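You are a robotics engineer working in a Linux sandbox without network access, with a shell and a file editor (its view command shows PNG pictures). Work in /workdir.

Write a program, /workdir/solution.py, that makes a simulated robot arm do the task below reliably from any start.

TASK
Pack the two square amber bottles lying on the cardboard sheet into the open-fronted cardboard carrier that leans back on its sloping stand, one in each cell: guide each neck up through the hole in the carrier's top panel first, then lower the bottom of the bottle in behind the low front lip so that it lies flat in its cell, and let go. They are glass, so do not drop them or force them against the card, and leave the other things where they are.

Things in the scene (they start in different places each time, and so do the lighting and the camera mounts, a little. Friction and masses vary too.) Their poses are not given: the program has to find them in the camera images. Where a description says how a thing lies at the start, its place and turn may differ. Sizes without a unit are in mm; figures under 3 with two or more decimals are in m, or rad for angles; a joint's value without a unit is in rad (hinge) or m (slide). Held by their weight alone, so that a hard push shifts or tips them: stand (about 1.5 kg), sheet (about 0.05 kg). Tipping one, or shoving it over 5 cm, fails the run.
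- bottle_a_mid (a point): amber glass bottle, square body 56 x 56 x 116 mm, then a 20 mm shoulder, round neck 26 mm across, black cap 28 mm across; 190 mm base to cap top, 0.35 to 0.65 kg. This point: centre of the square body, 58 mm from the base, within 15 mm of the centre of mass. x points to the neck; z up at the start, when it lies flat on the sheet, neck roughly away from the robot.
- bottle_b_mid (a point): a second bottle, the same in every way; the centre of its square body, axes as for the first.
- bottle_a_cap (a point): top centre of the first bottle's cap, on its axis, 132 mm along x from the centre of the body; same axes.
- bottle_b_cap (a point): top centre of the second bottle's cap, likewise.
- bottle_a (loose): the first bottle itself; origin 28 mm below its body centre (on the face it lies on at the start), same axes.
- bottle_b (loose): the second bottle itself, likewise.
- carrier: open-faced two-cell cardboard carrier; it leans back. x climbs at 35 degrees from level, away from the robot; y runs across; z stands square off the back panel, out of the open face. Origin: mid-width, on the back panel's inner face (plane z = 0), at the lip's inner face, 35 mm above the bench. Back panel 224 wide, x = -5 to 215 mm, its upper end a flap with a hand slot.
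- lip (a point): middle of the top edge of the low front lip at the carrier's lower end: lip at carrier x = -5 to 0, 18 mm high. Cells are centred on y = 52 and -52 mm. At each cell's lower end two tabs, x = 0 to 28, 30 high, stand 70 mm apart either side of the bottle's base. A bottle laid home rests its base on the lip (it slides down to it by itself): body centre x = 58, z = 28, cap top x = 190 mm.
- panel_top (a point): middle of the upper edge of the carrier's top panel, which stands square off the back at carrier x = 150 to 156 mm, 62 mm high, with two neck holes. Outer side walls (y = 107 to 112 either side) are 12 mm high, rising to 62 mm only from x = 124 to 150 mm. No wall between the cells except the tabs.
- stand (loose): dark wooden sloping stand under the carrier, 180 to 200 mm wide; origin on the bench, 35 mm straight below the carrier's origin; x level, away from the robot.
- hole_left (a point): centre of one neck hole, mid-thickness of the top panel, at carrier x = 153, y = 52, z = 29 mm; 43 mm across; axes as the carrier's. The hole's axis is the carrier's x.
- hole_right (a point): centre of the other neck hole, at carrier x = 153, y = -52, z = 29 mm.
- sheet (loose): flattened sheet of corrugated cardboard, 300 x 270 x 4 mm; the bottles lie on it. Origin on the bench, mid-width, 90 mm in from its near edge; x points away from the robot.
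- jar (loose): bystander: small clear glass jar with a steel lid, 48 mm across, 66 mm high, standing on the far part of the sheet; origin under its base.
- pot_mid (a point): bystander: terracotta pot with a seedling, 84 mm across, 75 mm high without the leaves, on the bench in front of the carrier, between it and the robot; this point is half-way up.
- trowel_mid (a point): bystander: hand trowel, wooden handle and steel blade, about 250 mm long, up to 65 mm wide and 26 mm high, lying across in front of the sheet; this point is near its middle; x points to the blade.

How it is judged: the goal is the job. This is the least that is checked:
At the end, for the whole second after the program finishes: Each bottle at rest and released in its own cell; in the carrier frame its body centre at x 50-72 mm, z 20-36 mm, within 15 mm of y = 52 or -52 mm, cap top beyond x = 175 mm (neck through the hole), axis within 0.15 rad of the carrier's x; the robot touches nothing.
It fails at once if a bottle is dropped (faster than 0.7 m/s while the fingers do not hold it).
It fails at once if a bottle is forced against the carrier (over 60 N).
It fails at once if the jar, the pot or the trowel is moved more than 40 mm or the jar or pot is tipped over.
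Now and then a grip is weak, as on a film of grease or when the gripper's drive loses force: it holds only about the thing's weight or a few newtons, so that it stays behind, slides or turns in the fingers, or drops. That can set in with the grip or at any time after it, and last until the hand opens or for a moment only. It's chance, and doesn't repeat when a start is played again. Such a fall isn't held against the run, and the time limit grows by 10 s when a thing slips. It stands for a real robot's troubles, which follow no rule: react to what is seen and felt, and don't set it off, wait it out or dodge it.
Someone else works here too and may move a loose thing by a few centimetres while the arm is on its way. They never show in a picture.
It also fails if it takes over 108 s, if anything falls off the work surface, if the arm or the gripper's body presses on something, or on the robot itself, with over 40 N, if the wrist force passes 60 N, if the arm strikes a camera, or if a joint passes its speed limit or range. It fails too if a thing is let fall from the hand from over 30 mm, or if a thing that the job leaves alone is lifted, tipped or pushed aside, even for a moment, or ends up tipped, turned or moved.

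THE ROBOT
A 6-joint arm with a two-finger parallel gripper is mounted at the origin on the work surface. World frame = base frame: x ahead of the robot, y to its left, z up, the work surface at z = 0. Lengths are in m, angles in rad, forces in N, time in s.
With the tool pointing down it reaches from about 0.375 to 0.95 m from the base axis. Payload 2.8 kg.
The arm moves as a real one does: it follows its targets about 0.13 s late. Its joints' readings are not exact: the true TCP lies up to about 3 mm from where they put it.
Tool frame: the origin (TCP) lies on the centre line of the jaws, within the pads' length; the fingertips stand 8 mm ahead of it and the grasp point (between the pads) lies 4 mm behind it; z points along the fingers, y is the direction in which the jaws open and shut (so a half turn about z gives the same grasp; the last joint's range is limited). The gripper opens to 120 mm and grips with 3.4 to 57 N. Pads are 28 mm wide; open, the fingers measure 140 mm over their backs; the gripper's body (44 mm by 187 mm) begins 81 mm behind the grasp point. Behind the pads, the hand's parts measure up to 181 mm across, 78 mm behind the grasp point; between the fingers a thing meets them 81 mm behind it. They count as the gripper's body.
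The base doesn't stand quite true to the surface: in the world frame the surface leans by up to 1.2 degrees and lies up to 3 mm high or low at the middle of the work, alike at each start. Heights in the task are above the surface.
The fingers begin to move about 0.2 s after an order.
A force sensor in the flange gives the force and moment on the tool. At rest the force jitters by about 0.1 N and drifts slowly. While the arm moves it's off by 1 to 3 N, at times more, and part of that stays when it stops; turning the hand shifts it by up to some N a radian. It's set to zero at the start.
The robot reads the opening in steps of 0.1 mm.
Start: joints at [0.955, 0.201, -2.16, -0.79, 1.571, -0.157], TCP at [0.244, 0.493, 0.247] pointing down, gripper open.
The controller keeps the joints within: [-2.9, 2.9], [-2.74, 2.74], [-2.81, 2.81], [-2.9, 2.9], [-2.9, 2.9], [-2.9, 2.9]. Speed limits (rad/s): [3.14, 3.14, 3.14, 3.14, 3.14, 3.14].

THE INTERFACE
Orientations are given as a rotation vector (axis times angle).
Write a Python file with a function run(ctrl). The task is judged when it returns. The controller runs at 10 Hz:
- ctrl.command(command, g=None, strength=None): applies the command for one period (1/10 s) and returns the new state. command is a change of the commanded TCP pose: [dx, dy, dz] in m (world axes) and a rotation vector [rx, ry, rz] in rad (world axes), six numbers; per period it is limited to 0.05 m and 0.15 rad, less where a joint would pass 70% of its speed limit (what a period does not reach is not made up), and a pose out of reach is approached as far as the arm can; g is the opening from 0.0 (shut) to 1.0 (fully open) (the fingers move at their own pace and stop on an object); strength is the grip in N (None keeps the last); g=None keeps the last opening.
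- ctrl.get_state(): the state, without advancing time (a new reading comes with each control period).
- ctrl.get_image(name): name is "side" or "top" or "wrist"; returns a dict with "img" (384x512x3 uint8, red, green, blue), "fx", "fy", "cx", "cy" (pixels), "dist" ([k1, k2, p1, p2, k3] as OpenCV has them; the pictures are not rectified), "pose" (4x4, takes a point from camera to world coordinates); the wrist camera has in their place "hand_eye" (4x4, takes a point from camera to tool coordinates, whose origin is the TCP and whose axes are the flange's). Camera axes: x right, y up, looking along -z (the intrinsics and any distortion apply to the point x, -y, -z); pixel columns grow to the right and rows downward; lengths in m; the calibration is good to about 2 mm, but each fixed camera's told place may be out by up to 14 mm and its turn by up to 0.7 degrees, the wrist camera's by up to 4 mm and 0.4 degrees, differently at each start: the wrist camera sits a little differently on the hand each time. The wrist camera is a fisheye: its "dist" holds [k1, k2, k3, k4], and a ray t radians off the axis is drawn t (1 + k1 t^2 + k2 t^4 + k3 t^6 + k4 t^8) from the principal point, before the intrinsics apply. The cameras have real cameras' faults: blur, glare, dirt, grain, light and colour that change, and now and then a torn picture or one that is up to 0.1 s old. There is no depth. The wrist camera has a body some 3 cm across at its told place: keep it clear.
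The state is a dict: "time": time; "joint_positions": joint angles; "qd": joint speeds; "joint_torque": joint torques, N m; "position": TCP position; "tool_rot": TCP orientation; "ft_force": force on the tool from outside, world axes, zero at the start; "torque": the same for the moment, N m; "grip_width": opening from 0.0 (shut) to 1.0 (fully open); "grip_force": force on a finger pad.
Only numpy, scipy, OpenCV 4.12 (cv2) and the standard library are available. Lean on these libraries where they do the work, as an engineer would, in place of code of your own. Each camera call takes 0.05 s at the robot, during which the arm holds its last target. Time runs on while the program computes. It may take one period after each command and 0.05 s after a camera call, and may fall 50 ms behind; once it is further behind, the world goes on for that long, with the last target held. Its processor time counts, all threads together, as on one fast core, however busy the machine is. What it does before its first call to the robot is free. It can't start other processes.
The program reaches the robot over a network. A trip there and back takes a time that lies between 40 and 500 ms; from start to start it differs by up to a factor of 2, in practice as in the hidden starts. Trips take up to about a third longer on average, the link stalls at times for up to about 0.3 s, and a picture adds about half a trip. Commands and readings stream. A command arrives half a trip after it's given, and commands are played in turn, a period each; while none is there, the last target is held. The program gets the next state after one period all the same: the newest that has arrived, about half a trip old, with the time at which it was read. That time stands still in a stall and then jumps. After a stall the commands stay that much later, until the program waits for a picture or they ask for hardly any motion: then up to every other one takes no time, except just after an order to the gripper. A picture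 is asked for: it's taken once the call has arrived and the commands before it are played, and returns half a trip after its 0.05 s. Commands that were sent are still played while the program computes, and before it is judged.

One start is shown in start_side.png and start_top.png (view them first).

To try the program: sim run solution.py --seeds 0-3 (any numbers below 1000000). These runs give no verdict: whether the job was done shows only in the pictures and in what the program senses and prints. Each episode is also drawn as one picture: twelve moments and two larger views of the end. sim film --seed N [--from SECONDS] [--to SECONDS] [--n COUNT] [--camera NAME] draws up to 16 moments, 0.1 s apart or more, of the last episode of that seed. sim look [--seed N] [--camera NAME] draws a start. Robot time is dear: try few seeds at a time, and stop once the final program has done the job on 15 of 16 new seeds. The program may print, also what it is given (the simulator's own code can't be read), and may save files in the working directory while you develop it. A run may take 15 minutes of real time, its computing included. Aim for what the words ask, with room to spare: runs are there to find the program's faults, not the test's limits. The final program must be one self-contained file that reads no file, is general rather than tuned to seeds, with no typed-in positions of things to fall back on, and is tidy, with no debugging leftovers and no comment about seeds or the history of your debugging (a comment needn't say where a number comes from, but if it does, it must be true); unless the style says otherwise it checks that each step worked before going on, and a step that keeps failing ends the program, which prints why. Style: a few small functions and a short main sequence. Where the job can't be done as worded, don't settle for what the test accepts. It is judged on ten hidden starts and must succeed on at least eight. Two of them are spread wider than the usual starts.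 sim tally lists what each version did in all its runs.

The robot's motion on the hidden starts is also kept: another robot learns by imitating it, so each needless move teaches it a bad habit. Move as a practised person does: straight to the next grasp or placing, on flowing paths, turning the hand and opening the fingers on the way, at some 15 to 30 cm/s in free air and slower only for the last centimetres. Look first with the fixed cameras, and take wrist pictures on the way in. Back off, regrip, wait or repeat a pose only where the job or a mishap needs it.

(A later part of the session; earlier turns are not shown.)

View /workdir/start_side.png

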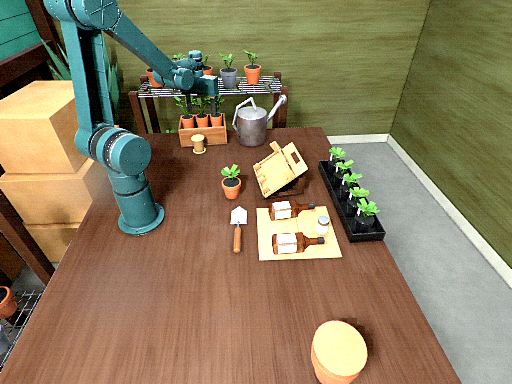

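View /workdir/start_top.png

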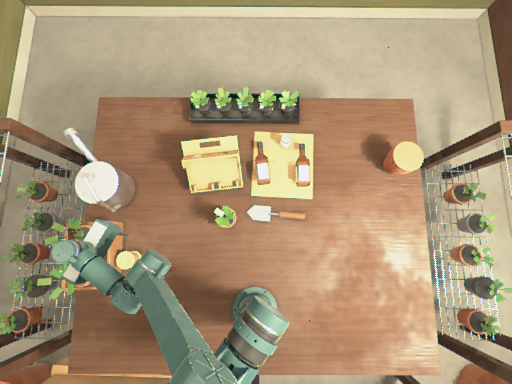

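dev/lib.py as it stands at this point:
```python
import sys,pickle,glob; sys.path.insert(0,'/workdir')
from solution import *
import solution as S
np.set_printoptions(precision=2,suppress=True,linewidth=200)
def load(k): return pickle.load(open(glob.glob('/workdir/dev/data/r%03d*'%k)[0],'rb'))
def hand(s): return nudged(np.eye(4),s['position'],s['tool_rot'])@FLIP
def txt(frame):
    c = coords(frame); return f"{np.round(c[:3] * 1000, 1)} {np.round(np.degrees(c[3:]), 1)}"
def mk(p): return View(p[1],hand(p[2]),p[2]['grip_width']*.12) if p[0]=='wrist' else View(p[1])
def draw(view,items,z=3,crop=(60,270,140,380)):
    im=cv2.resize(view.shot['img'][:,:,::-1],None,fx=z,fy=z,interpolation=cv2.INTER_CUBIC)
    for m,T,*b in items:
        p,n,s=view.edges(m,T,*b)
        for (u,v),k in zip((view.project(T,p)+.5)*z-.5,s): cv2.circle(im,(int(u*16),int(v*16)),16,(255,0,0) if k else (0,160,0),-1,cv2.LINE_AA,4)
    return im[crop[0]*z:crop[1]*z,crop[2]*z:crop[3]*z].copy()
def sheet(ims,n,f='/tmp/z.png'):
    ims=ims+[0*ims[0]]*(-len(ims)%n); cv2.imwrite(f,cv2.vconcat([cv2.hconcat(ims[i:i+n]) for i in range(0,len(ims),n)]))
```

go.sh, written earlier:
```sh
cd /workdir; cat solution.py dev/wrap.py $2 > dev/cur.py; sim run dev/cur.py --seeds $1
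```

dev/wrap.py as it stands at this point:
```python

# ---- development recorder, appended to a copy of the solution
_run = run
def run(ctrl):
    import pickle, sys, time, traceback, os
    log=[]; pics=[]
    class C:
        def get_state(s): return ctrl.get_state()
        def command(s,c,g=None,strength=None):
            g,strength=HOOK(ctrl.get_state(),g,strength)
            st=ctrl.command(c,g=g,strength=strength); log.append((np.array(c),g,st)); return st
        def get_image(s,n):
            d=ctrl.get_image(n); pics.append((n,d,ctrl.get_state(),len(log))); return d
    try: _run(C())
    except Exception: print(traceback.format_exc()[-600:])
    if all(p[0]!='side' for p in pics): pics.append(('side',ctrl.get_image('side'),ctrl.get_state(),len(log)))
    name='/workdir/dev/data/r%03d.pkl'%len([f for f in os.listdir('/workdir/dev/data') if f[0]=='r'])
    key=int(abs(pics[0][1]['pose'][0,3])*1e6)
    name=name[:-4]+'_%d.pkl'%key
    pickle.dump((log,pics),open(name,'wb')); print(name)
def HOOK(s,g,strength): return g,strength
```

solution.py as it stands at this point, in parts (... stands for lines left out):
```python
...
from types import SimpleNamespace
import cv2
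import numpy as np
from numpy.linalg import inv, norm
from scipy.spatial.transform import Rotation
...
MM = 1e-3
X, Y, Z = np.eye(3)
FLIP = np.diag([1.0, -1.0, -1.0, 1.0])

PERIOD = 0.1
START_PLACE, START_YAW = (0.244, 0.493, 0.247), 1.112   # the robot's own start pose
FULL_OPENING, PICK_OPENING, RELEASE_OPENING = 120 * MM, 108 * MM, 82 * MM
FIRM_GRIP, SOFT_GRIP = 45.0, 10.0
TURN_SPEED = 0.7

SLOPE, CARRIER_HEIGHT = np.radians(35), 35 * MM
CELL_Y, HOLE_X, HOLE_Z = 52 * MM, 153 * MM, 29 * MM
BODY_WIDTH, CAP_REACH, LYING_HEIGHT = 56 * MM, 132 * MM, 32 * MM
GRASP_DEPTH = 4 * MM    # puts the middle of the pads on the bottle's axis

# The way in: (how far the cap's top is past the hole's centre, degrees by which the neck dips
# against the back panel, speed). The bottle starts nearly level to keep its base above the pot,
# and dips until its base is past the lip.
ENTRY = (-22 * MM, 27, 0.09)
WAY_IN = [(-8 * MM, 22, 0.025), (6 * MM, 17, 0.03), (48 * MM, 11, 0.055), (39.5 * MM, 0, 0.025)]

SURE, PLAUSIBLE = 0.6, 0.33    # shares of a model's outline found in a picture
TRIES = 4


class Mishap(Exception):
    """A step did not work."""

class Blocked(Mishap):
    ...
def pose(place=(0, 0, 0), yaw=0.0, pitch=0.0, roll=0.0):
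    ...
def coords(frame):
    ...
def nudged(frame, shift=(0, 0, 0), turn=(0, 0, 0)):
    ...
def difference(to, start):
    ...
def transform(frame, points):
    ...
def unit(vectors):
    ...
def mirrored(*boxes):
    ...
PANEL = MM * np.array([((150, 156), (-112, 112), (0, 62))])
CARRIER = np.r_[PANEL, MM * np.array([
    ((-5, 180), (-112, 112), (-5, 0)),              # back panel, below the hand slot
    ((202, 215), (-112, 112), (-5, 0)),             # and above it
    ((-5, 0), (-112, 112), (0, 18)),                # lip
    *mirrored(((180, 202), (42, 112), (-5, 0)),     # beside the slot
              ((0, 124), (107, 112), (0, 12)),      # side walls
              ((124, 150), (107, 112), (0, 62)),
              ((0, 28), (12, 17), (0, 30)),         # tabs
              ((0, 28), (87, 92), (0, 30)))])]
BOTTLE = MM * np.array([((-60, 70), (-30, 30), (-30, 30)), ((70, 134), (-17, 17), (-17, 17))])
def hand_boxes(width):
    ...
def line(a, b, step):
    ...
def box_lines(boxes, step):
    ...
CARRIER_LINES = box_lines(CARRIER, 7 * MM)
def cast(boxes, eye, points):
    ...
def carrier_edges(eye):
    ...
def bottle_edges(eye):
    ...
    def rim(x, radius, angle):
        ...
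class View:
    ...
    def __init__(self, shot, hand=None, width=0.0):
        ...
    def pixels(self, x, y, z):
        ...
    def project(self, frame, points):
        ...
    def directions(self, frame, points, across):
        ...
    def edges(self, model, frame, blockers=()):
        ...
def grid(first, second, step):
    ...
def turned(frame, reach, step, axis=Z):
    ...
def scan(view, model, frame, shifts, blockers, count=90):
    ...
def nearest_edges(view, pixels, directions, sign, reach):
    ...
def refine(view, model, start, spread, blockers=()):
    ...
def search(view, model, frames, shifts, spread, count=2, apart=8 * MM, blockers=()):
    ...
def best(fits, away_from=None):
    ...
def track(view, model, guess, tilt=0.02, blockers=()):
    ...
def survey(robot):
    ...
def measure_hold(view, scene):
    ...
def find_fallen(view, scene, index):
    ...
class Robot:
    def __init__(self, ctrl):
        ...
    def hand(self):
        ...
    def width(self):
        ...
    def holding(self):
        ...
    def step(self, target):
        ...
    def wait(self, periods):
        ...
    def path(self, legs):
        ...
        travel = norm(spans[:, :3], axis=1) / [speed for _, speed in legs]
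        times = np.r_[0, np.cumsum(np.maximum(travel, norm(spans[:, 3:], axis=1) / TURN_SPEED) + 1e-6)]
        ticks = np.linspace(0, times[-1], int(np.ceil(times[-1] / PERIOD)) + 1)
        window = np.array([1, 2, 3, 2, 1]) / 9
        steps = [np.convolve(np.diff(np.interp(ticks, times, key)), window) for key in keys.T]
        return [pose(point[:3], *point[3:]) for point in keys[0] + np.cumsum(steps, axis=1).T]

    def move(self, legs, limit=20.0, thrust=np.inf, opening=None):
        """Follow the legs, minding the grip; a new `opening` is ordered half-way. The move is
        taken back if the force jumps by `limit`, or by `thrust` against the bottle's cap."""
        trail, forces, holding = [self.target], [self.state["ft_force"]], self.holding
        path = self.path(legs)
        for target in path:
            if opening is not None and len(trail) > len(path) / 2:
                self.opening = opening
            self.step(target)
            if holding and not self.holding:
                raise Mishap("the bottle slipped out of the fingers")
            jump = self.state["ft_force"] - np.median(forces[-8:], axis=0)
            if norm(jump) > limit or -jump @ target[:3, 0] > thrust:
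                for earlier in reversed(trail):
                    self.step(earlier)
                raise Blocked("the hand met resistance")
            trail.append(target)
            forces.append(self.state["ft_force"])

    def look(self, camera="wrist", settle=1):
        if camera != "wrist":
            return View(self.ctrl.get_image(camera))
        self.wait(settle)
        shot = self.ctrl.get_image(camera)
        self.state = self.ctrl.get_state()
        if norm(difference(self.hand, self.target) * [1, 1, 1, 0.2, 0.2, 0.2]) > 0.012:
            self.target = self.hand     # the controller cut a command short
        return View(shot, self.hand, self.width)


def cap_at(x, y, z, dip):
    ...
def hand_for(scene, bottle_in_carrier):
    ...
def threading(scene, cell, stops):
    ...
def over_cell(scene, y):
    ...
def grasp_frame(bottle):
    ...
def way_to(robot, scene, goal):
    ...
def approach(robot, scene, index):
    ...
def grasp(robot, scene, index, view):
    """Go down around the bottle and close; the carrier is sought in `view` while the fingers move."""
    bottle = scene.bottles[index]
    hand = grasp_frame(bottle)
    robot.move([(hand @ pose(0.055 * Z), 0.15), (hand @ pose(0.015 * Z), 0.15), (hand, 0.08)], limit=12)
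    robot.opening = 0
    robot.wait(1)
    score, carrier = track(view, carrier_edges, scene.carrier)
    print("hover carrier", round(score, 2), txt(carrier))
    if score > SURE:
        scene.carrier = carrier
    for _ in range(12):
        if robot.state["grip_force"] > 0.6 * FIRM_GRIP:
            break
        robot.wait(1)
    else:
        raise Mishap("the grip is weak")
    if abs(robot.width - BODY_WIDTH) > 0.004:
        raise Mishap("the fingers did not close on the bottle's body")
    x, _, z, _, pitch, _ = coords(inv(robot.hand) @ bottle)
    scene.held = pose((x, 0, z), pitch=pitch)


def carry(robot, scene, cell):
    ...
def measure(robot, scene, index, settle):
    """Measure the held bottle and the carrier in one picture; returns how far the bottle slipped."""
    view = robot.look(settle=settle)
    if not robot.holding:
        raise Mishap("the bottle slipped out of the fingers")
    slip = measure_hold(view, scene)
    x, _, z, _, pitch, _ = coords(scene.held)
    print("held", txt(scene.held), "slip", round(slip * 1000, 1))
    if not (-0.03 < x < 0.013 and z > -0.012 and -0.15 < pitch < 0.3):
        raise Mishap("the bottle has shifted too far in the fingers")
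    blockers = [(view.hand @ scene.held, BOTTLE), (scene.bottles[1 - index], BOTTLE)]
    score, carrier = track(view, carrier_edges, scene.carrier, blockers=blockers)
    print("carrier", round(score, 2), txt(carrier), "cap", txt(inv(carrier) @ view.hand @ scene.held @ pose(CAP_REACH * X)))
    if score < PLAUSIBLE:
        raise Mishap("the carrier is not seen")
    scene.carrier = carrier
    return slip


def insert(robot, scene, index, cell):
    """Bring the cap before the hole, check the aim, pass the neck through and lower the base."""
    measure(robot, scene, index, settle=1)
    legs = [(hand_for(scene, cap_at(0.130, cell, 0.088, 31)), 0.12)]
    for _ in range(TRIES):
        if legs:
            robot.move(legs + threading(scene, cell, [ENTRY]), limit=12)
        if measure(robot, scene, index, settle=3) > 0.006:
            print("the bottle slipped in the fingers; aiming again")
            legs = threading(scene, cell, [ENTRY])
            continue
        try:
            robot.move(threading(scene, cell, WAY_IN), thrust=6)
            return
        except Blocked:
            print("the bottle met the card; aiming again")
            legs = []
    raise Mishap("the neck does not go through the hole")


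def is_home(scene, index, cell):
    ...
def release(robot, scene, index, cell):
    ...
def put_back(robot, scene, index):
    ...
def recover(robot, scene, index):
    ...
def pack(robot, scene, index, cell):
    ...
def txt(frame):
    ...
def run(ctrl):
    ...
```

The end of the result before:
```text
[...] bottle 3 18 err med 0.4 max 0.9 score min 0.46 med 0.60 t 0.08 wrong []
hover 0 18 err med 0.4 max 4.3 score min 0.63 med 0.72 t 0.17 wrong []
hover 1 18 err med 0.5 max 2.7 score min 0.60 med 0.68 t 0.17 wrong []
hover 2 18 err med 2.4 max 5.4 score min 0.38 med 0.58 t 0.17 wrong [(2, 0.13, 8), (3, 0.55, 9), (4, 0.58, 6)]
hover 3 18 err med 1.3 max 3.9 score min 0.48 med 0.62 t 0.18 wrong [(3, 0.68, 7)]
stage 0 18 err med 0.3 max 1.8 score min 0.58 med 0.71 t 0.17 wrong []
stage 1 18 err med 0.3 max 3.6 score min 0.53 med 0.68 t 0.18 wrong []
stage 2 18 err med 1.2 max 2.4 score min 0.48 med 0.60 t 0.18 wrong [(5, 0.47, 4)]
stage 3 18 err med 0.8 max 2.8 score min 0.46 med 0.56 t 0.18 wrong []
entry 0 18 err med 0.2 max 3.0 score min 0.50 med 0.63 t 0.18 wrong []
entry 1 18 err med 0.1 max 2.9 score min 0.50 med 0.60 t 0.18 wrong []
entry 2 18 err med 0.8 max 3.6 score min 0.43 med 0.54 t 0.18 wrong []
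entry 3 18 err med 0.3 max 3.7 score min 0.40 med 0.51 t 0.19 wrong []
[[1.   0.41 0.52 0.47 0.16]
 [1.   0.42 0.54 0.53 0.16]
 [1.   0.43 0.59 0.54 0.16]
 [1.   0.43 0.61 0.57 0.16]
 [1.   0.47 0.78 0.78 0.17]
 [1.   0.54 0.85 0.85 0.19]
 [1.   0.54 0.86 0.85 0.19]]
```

```bash
cd /workdir/dev; cat > t16.py <<'E'
from lib import *
for k in range(3,9):
    log,pics=load(k); w=[p for p in pics if p[0]=='wrist']; out=[]
    for a,b in zip(w,w[1:]):
        if abs(coords(hand(a[2]))[4]-np.radians(8))<.04 and coords(hand(b[2]))[4]>.5:
            seg=log[a[3]:b[3]-5]; M=[a[2]['torque']]; j=[]
            for c,_,s in seg:
                h=hand(s); j.append((s['torque']-np.median(M[-6:],0))@h[:3,1]); M.append(s['torque'])
            out.append((np.max(j[:26]).round(2),np.max(j).round(2)))
    F=np.array([s['ft_force'] for _,_,s in log]); J=[norm(F[i]-np.median(F[i-6:i],0)) for i in range(6,len(F))]
    print(k,np.array(out).tolist(),'force jump',np.sort(J)[-4:])
ims=[]
for seed,k in ((4,4),(5,3),(6,6),(7,5),(8,7),(9,8)):
    a=cv2.imread(f'looks/side_{seed}.png'); b=load(k)[1][-1][1]['img'][:,:,::-1]
    g=lambda i:cv2.equalizeHist(cv2.GaussianBlur(i[130:290,190:390,1].copy(),(0,0),.6))
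    ims.append(cv2.resize(cv2.merge([g(a),g(a),g(b)]),None,fx=3,fy=3,interpolation=cv2.INTER_CUBIC))
sheet(ims,3,'/tmp/o.png')
CASES=pickle.load(open('data/cases.pkl','rb')); rng=np.random.default_rng(0); ims=[]
for kind,k,p,T,bl in CASES:
    if kind!='entry': continue
    v=mk(p); fits=[refine(v,carrier_edges,nudged(T,rng.normal(0,.002,3),rng.normal(0,.01,3)),[.01,.01,.008,.02,.02,.1],bl) for _ in range(12)]
    e=np.array([transform(inv(T)@F,np.array([.153,0,.029]))-[.153,0,.029] for s,F in fits])*1000; sc=np.array([s for s,_ in fits])
    print(k,e.std(0),e[sc.argmax()],sc.min().round(2),sc.max().round(2))
    if e.std(0).max()>.7: ims.append(draw(v,[(carrier_edges,best(fits)[1],bl)],3,(20,230,110,410)))
sheet(ims[:4],2)
E
OMP_NUM_THREADS=1 python3 t16.py
```

View /tmp/o.png

View /tmp/z.png

```text
3 [[0.16, 0.21], [0.16, 0.17]] force jump [5.45 5.94 6.21 8.9 ]
4 [[0.11, 0.16], [0.11, 0.19]] force jump [7.   7.46 7.81 9.39]
5 [[0.12, 0.19], [0.12, 0.14]] force jump [7.48 7.89 8.07 8.29]
6 [[1.06, 1.06], [0.1, 0.14], [0.16, 0.17]] force jump [7.31 7.69 8.18 8.68]
7 [[0.09, 0.15], [0.1, 0.18]] force jump [7.08 7.19 8.08 8.11]
8 [[0.13, 0.17], [0.1, 0.13]] force jump [5.15 5.47 5.51 6.96]
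0 [1.2  0.36 0.78] [ 0.02 -0.08 -0.14] 0.53 0.69
0 [0.03 0.08 0.15] [ 0.04  0.11 -0.01] 0.59 0.6
1 [0.01 0.04 0.03] [ 0.01 -0.06 -0.1 ] 0.65 0.65
1 [1.96 0.49 2.3 ] [ 0.06  0.18 -0.49] 0.38 0.5
2 [0.01 0.05 0.04] [-0.01  0.03 -0.05] 0.69 0.69
2 [1.12 0.25 0.84] [-0.02  0.12  0.  ] 0.42 0.63
3 [0.01 0.06 0.05] [ 0.   -0.04  0.02] 0.72 0.72
3 [0.05 0.34 1.24] [ 0.03 -0.07  0.24] 0.58 0.6
4 [0.01 0.05 0.05] [-0.01  0.11 -0.42] 0.66 0.67
4 [0.02 0.15 0.06] [-0.02  0.15  0.18] 0.56 0.56
5 [0.01 0.08 0.06] [-0.03  0.11  0.1 ] 0.69 0.69
5 [0.03 0.12 0.34] [-0.01  0.15 -0.17] 0.54 0.56
6 [0.01 0.08 0.06] [-0.05 -0.02 -0.2 ] 0.63 0.63
6 [1.31 0.2  2.09] [ 0.06 -0.02 -0.17] 0.37 0.52
7 [0.02 0.11 0.07] [-0.01  0.06 -0.05] 0.69 0.72
7 [0.01 0.11 0.06] [-0.03  0.24  0.14] 0.61 0.61
8 [0.01 0.05 0.08] [ 0.   -0.09 -0.  ] 0.7 0.71
8 [0.48 0.27 0.85] [-0.16 -0.66  2.53] 0.49 0.57
```

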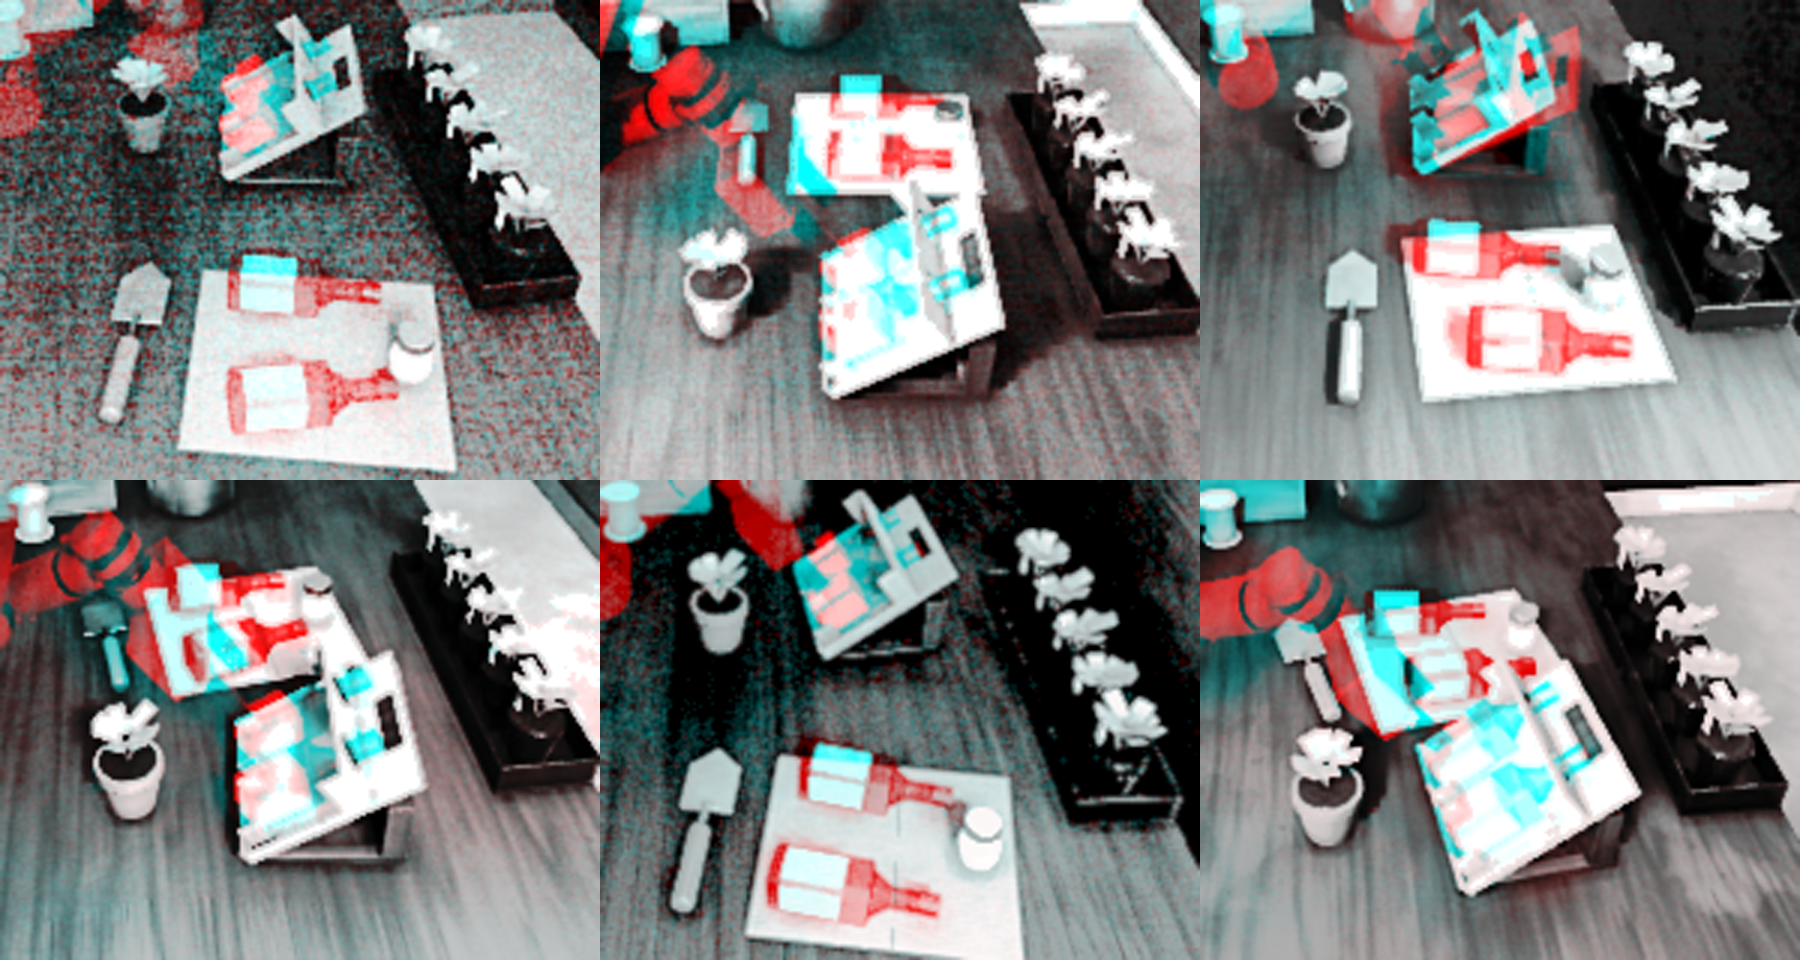

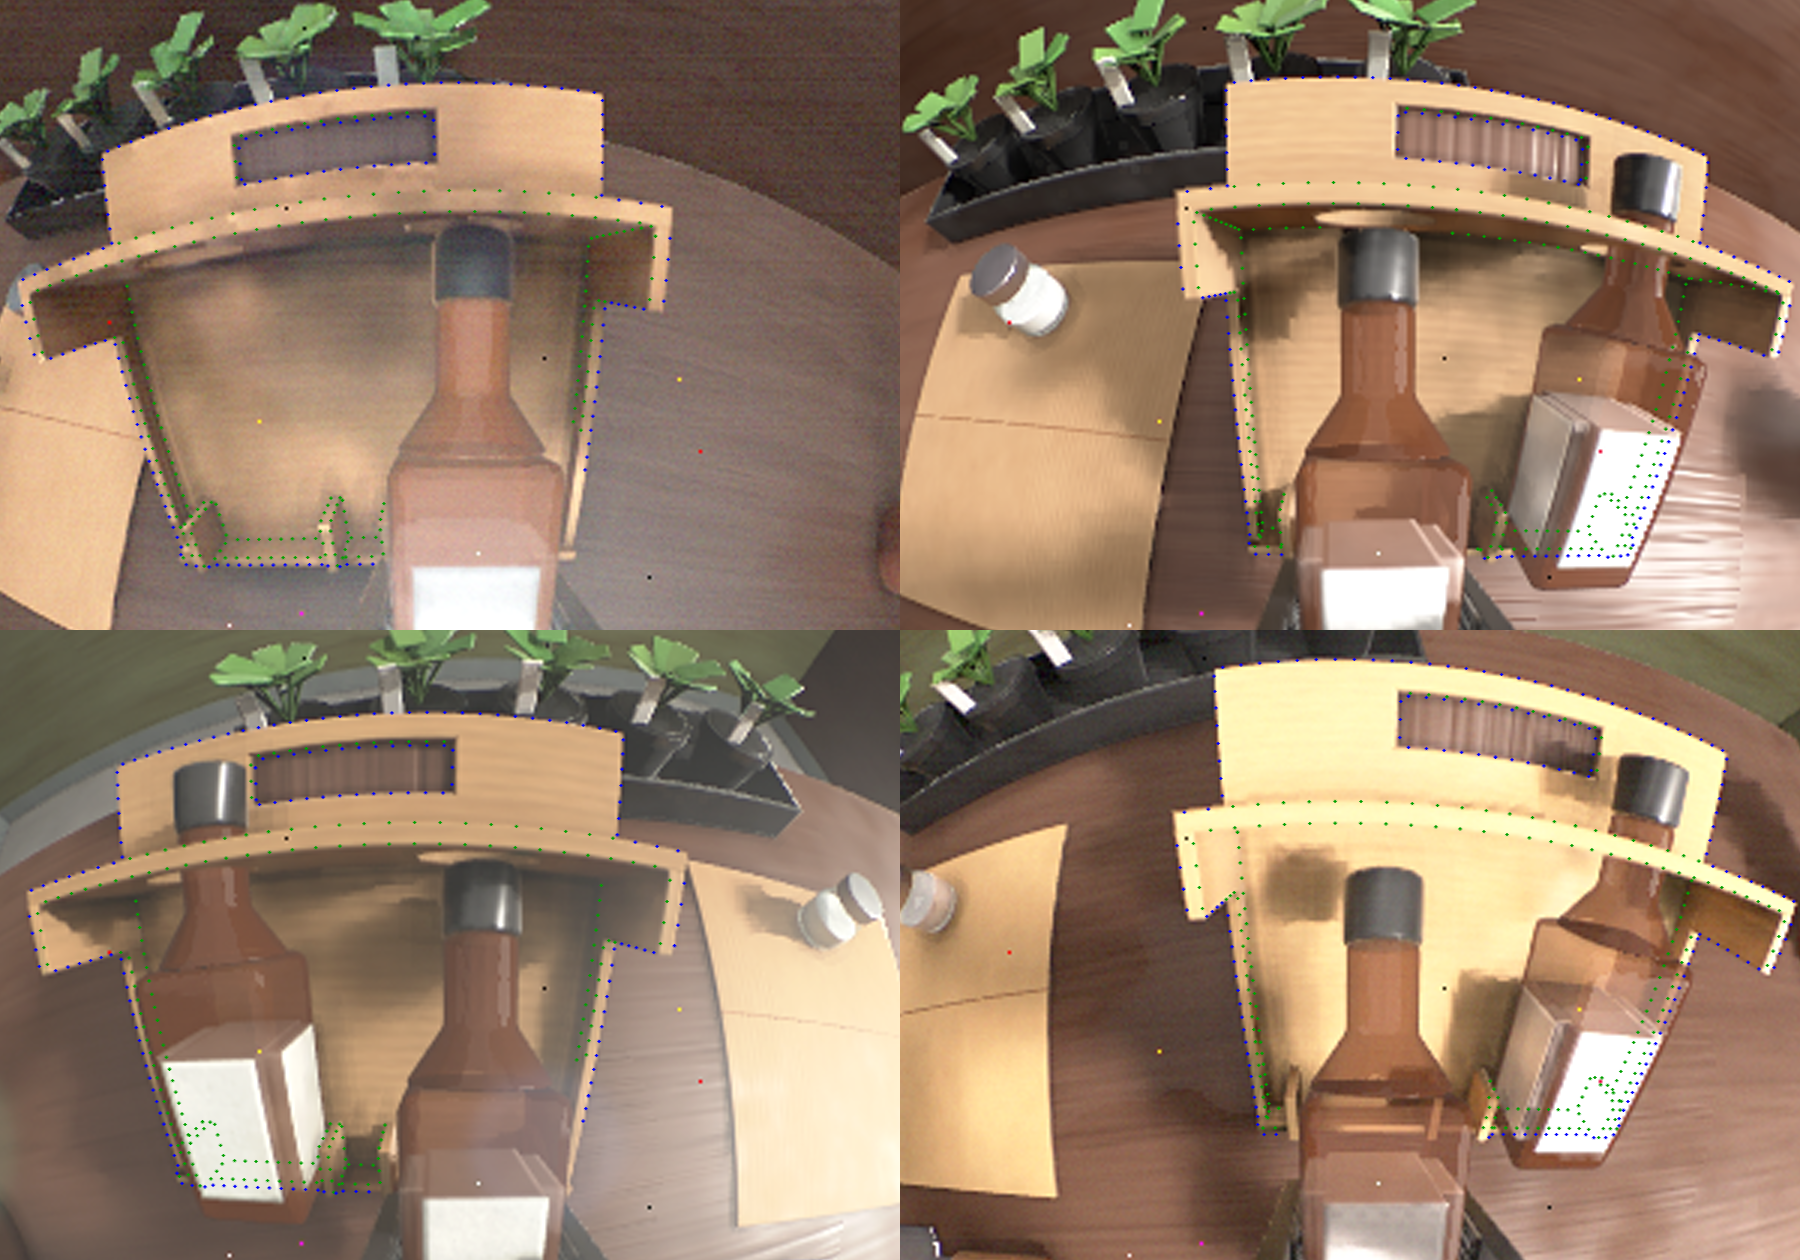

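```bash
cd /workdir; python3 - <<'E'
s=open('solution.py').read()
a=s.index("    def move(self"); b=s.index("    def look(self")
s=s[:a]+'''    def move(self, legs, limit=20.0, feel_cap=False, opening=None):
        """Follow the legs, minding the grip; a new `opening` is ordered half-way.

        The move is taken back if the force jumps by `limit` or, with `feel_cap`, if the cap butts
        against something. That shows in the moment: the stand slides at a force within the noise.
        """
        path, holding = self.path(legs), self.holding
        trail, felt = [self.target], [np.r_[self.state["ft_force"], self.state["torque"]]]
        for target in path:
            if opening is not None and len(trail) > len(path) / 2:
                self.opening = opening
            advancing = difference(target, self.target)[:3] @ target[:3, 0] > MM
            self.step(target)
            if holding and not self.holding:
                raise Mishap("the bottle slipped out of the fingers")
            felt.append(np.r_[self.state["ft_force"], self.state["torque"]])
            jump = felt[-1] - np.median(felt[-7:-1], axis=0)
            if norm(jump[:3]) > limit or (feel_cap and advancing and jump[3:] @ target[:3, 1] > BUTT_MOMENT):
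                for earlier in reversed(trail):
                    self.step(earlier)
                raise Blocked("the hand met resistance")
            trail.append(target)

'''+s[b:]
s=s.replace("TURN_SPEED = 0.7\n","TURN_SPEED = 0.7\nBUTT_MOMENT = 0.38      # N m at the flange; about 1.5 N on the cap\n")
s=s.replace("thrust=6)","feel_cap=True)")
s=s.replace('''in one picture; returns how far the bottle slipped."""''','''in one picture; returns how far either has moved."""''')
s=s.replace('''    scene.carrier = carrier
    return slip
''','''    shift = norm(transform(carrier, HOLE_X * X) - transform(scene.carrier, HOLE_X * X))
    scene.carrier = carrier
    return max(slip, shift)
''')
s=s.replace("settle=3) > 0.006","settle=3) > 0.005").replace("the bottle slipped in the fingers; aiming again","the bottle or the carrier has moved; aiming again")
s=s.replace("SURE, PLAUSIBLE = 0.6, 0.33","SURE, PLAUSIBLE = 0.55, 0.33")
open('solution.py','w').write(s)
s=open('dev/wrap.py').read()
s=s.replace("    try: _run(C())","    first=ctrl.get_image('side')\n    try: _run(C())").replace("pickle.dump((log,pics)","pics.insert(1,('side',first,pics[0][2],0)); pickle.dump((log,pics)")
s+='''
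PLAN={}; _h=dict(n=-1,t=None,was=1)
def HOOK(s,g,strength):
    if g==0 and _h['was']!=0: _h['n']+=1; _h['t']=s['time']
    _h['was']=g
    if g==0 and _h['n'] in PLAN:
        kind,t0,dur=PLAN[_h['n']]
        if t0<=s['time']-_h['t']<t0+dur:
            if not _h.get((_h['n'],)): _h[(_h['n'],)]=1; print('INJECT',kind,round(s['time'],1))
            return (0.5,strength) if kind=='drop' else (g,3.4)
    return g,strength
'''
open('dev/wrap.py','w').write(s)
E
cd dev; python3 - <<'E'
from lib import *
for k in range(9):
    log,pics=load(k); G=np.array([(s['time'],s['grip_force'],s['grip_width']*120,g if g is not None else -1) for _,g,s in log]); m=(G[:,1]>1)
    F=np.array([s['ft_force'] for _,_,s in log]); J=np.array([norm(F[i]-np.median(F[max(0,i-6):i],0)) if i else 0 for i in range(len(F))])
    print(k,np.sort(G[m,1])[:5],G[m,2].min().round(1),'jump when open',np.sort(J[(G[:,2]>90)])[-3:])
E
echo "PLAN={0:('weak',0.9,99),1:('drop',1.0,0.4)}" > h1.py; echo "PLAN={0:('drop',2.2,0.4),2:('drop',4.3,0.4)}" > h2.py; cd ..; bash dev/go.sh 6 ; bash dev/go.sh 0 dev/h1.py; bash dev/go.sh 10 dev/h2.py
```

```text
0 [44.72 44.73 44.73 44.73 44.73] 55.9 jump when open [2.61 2.7  2.76]
1 [44.7 44.7 44.7 44.7 44.7] 55.9 jump when open [2.69 2.78 2.83]
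2 [44.79 44.79 44.79 44.79 44.79] 55.9 jump when open [2.55 2.85 2.92]
3 [44.83 44.83 44.83 44.91 44.91] 55.7 jump when open [3.02 3.09 3.67]
4 [44.86 44.86 44.86 44.86 44.86] 55.9 jump when open [2.73 2.96 4.12]
5 [44.64 44.65 44.65 44.65 44.66] 55.7 jump when open [2.94 3.13 3.93]
6 [ 2.44  3.08  4.39 44.3  44.3 ] 55.9 jump when open [3.21 3.41 3.63]
7 [44.88 44.88 44.88 44.88 44.88] 55.9 jump when open [2.95 3.87 4.29]
8 [44.86 44.86 44.86 44.86 44.86] 55.9 jump when open [2.11 2.3  2.48]
seed 6: ran (33.82 s, 1.6 s of it while the program computed)
  peaks (forces smoothed over 0.04 s; joint_speed as a share of its limit): {'wrist_N': 6.64, 'joint_speed': 0.28}
  printed:
    top [520.4 210.8  35.2] [-3.1 35.   0. ]
    hover 0.69 [547.3 -62.2  32.4] [-10.7  -0.   -0. ] from [545.2 -61.4  32. ] [-10.2  -0.   -0. ]
    hover carrier 0.7 [521.4 207.3  44.9] [-3.6 34.5  1.1]
    held [ 0.4 -1.5  4.4] [ 0.3 -0.1  0. ] slip 0.8
    carrier 0.67 [520.1 211.4  41.1] [-3.5 34.9  1.5] cap [134.1  46.3 103.1] [ -0.2 -32.4  -0.4]
    held [ 0.6 -1.8  4.7] [ 0.2 -0.2  0.1] slip 0.5
    carrier 0.64 [520.6 209.7  42.3] [-3.7 34.6  1.3] cap [131.6  53.6  39.4] [  0.2 -26.8   0.3]
    placed 0.56 [57.1 52.4 27.4] [0.5 0.1 0.3]
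    hover 0.79 [ 594.9 -223.2   29.3] [-9.7 -0.1  0. ] from [ 593.8 -219.    32. ] [-9.5 -0.   0. ]
    hover carrier 0.7 [522.3 206.1  45.5] [-4.1 34.2  1.5]
    held [ 0.2 -1.6  4.7] [ 0.6 -0.1  0.1] slip 0.4
    carrier 0.67 [519.5 211.6  40.1] [-3.7 34.8  1.2] cap [136.2 -59.5 104.6] [  0.4 -32.5   0.6]
    held [ 0.3 -1.7  4.9] [ 0.7 -0.1  0.2] slip 0.3
    carrier 0.64 [521.  209.5  41.7] [-3.8 34.7  1.3] cap [130.9 -49.2  38.9] [  0.1 -26.9   0.1]
    placed 0.44 [ 57.  -51.5  28.1] [ 0.4 -0.2  0.4]
    both bottles are packed
    /workdir/dev/data/r009_271832.pkl
seed 6 drawn, picture: /workdir/pics/film_12_6.png
1 run
seed 0: ran (35.43 s, 5.78 s of it while the program computed)
  peaks (forces smoothed over 0.04 s; joint_speed as a share of its limit): {'wrist_N': 5.69, 'joint_speed': 0.31}
  printed:
    top [543.6 172.6  35.4] [-12.2  35.    0. ]
    hover 0.64 [540.7 -50.   32.7] [13.6 -0.   0. ] from [544.9 -50.   32. ] [13.9 -0.   0. ]
    hover carrier 0.68 [532.7 168.7  43.1] [-11.9  34.1   1.2]
    INJECT weak 6.4
    bottle 1, try 1: the bottle slipped out of the fingers 8.5667
    quick 0.2 [480.9   1.6  30.2] [ 5.6 -0.  -0. ]
    lookout carrier 0.72 [531.4 170.5  40.2] [-11.4  34.4   1.4]
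    fallen 0.45 [390.  329.4  54. ] [-84.5  11.3 -12.4] [-132.4  130.5  104.3] [-69.7   1.4 -45.6]
    hover 0.28 [435.2 311.   55. ] [-87.2  12.1 -12.3] from [390.  329.4  54. ] [-84.5  11.3 -12.4]
    bottle 1, try 2: the bottle is not where it was seen 14.95
    quick 0.16 [612.  -72.3  37.9] [12.6 -0.1 -0. ]
    lookout carrier 0.62 [533.  170.   38.1] [-11.3  35.2   1.8]
    fallen 0.6 [238.9 208.8  42.8] [  8.9  -1.7 -13. ] [-239.1  -14.1  175. ] [ 23.6 -35.2  -1.1]
    hover 0.23 [282.9 182.2  47.7] [ 27.   -2.9 -12.9] from [238.9 208.8  42.8] [  8.9  -1.7 -13. ]
    bottle 1, try 3: the bottle is not where it was seen 22.4333
    quick 0.23 [562.2 -25.9  28.8] [-1.6 -0.   0. ]
    lookout carrier 0.49 [532.3 169.6  37.8] [-11.7  34.7   2. ]
    fallen 0.5 [417.4 105.5  25.7] [-110.     0.8   -0.4] [-89.4 -84.4  50.7] [-96.7   7.5 -35.1]
    hover 0.6 [420.3 111.8  30.6] [-108.9    0.7   -0.4] from [417.4 105.5  25.7] [-110.     0.8   -0.4]
    hover carrier 0.77 [536.3 173.2  39. ] [-11.3  35.1   1. ]
    INJECT drop 32.9
    bottle 1, try 4: the bottle slipped out of the fingers 33.7833
    giving up: bottle 1 could not be packed in 4 tries
    /workdir/dev/data/r010_286258.pkl
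seed 0 drawn, picture: /workdir/pics/film_13_0.png
1 run
seed 10: ran (113.09 s, 8.79 s of it while the program computed)
  peaks (forces smoothed over 0.04 s; joint_speed as a share of its limit): {'wrist_N': 24.28, 'joint_speed': 0.5}
  printed:
    top [556.5 192.4  35.3] [-9.1 35.   0. ]
    hover 0.81 [ 540.4 -165.9   26.6] [-0.9 -0.   0. ] from [ 533.4 -161.    31.9] [-1. -0.  0.]
    hover carrier 0.76 [556.8 188.   39.7] [-8.9 34.3  1.4]
    INJECT drop 8.5
    bottle 1, try 1: the bottle slipped out of the fingers 9.4667
    quick 0.26 [ 547.2 -192.8   32. ] [11.  0.  0.]
    lookout carrier 0.77 [557.  190.9  37.6] [-8.9 34.6  1.4]
    fallen 0.75 [455.5 105.4  31.9] [-37.7  -2.8  -2.4] [-74.9 -99.1  47.2] [-35.5 -31.7 -22.7]
    hover 0.69 [456.5 105.2  26.2] [-37.1  -2.5  -2.3] from [455.5 105.4  31.9] [-37.7  -2.8  -2.4]
    hover carrier 0.72 [558.1 191.9  35.4] [-8.9 34.6  1.2]
    held [0.9 1.1 6.6] [0.4 0.7 0. ] slip 4.5
    carrier 0.74 [558.9 192.6  36.6] [-8.6 34.9  1.5] cap [131.3  52.4 103.2] [ -0.1 -31.6  -0.3]
    held [0.9 1.3 7. ] [0.3 0.8 0.2] slip 0.7
    carrier 0.7 [558.  190.8  36.4] [-8.8 34.7  1.4] cap [133.6  54.3  40.1] [  0.1 -26.6   0.2]
    placed 0.64 [59.1 53.9 25.5] [ 0.3 -0.1 -0.3]
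    hover 0.83 [ 529.4 -340.5   23.1] [-10.1  -0.2  -0. ] from [ 513.5 -328.9   32. ] [-10.2  -0.   -0. ]
    hover carrier 0.7 [557.4 187.2  40.3] [-9.  34.2  1.4]
    held [1.3 2.  4.4] [0.1 0.1 0. ] slip 2.6
    carrier 0.78 [557.7 191.7  35.8] [-8.9 34.6  1. ] cap [133.7 -55.3 104.7] [  0.2 -32.3   0.4]
    INJECT drop 35.6
    bottle 2, try 1: the bottle slipped out of the fingers 36.65
    quick 0.25 [ 535.5 -400.9   30. ] [-4.1 -0.1  0. ]
    lookout carrier 0.75 [557.3 191.2  38.1] [-8.8 34.5  1.2]
    fallen 0.39 [422.1  58.4  40.7] [-137.8   -2.1   -3.5] [ -92.  -150.4   69.6] [-125.1   20.   -30.5]
    hover 0.38 [396.7  36.8  34.8] [-142.7   -2.2   -3.5] from [422.1  58.4  40.7] [-137.8   -2.1   -3.5]
    hover carrier 0.0 [557.3 191.2  38.1] [-8.8 34.5  1.2]
    held [10.9 -0.1 12.4] [-1.3 16.3 -0.4] slip 45.5
    carrier 0.79 [559.  191.3  37.2] [-8.3 34.6  1.4] cap [156.1 -55.7 139.1] [ -1.9 -15.9  -1.7]
    bottle 2, try 2: the bottle is not seen in the hand 54.925
    quick 0.25 [ 529.  -390.7   36.8] [-0.8  0.   0. ]
    lookout carrier 0.8 [557.3 188.4  42.1] [-8.9 34.4  1.5]
    fallen 0.7 [ 478.5 -323.8   31.1] [169.5  -1.1   1.7] [  -5.1 -518.4    3.5] [177.1  33.2   4.5]
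    hover 0.79 [ 475.1 -329.1   26.9] [171.2  -0.7   1.7] from [ 478.5 -323.8   31.1] [169.5  -1.1   1.7]
    hover carrier 0.72 [560.5 184.6  35.1] [-8.5 34.6  1. ]
    bottle 2, try 3: the grip is weak 74.0917
    quick 0.63 [ 491.4 -328.5   29.9] [-8.6 -0.   0.1]
    lookout carrier 0.75 [558.7 190.8  40.2] [-9.  34.4  1.3]
    fallen 0.44 [ 481.  -262.1   45.4] [173.7   2.3 -11.6] [  -1.8 -459.2   18. ] [-177.6   36.7  -11.8]
    hover 0.64 [ 470.5 -324.8   41.2] [171.3  -5.4  -5.4] from [ 481.  -262.1   45.4] [173.7   2.3 -11.6]
    hover carrier 0.68 [562.1 191.1  35.7] [-9.  34.2  2.5]
    held [2.5 1.8 2.2] [ 1.7 -1.   0.3] slip 6.7
    carrier 0.76 [557.8 191.8  35.5] [-8.4 34.8  1.5] cap [134.7 -49.7  94.6] [  1.9 -33.1   2.1]
    held [2.9 1.9 1.1] [ 1.6 -1.2  0.4] slip 1.7
    carrier 0.71 [558.7 190.3  36.5] [-8.8 34.7  1.3] cap [132.  -50.1  37.4] [  0.5 -27.    0.5]
    the bottle met the card; aiming again
    held [3.  2.  0.6] [ 1.5 -1.2  0.5] slip 0.5
    carrier 0.71 [558.6 190.9  36.5] [-8.7 34.7  1.3] cap [131.6 -51.4  36.5] [  0.3 -27.1   0.4]
    the bottle met the card; aiming again
    held [2.8 2.  0.2] [ 1.4 -1.2  0.5] slip 0.5
    carrier 0.71 [558.6 190.9  36.4] [-8.7 34.7  1.3] cap [131.3 -51.7  36.3] [  0.1 -27.1   0.5]
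    the bottle met the card; aiming again
    held [ 2.8  2.  -0.2] [ 1.3 -1.1  0.6] slip 0.3
    carrier 0.71 [558.6 190.9  36.4] [-8.7 34.7  1.3] cap [131.2 -51.9  36.1] [  0.  -27.    0.5]
    the bottle met the card; aiming again
    bottle 2, try 4: the neck does not go through the hole 111.3417
    giving up: bottle 2 could not be packed in 4 tries
    /workdir/dev/data/r011_276817.pkl
seed 10 drawn, picture: /workdir/pics/film_14_10.png
1 run
```

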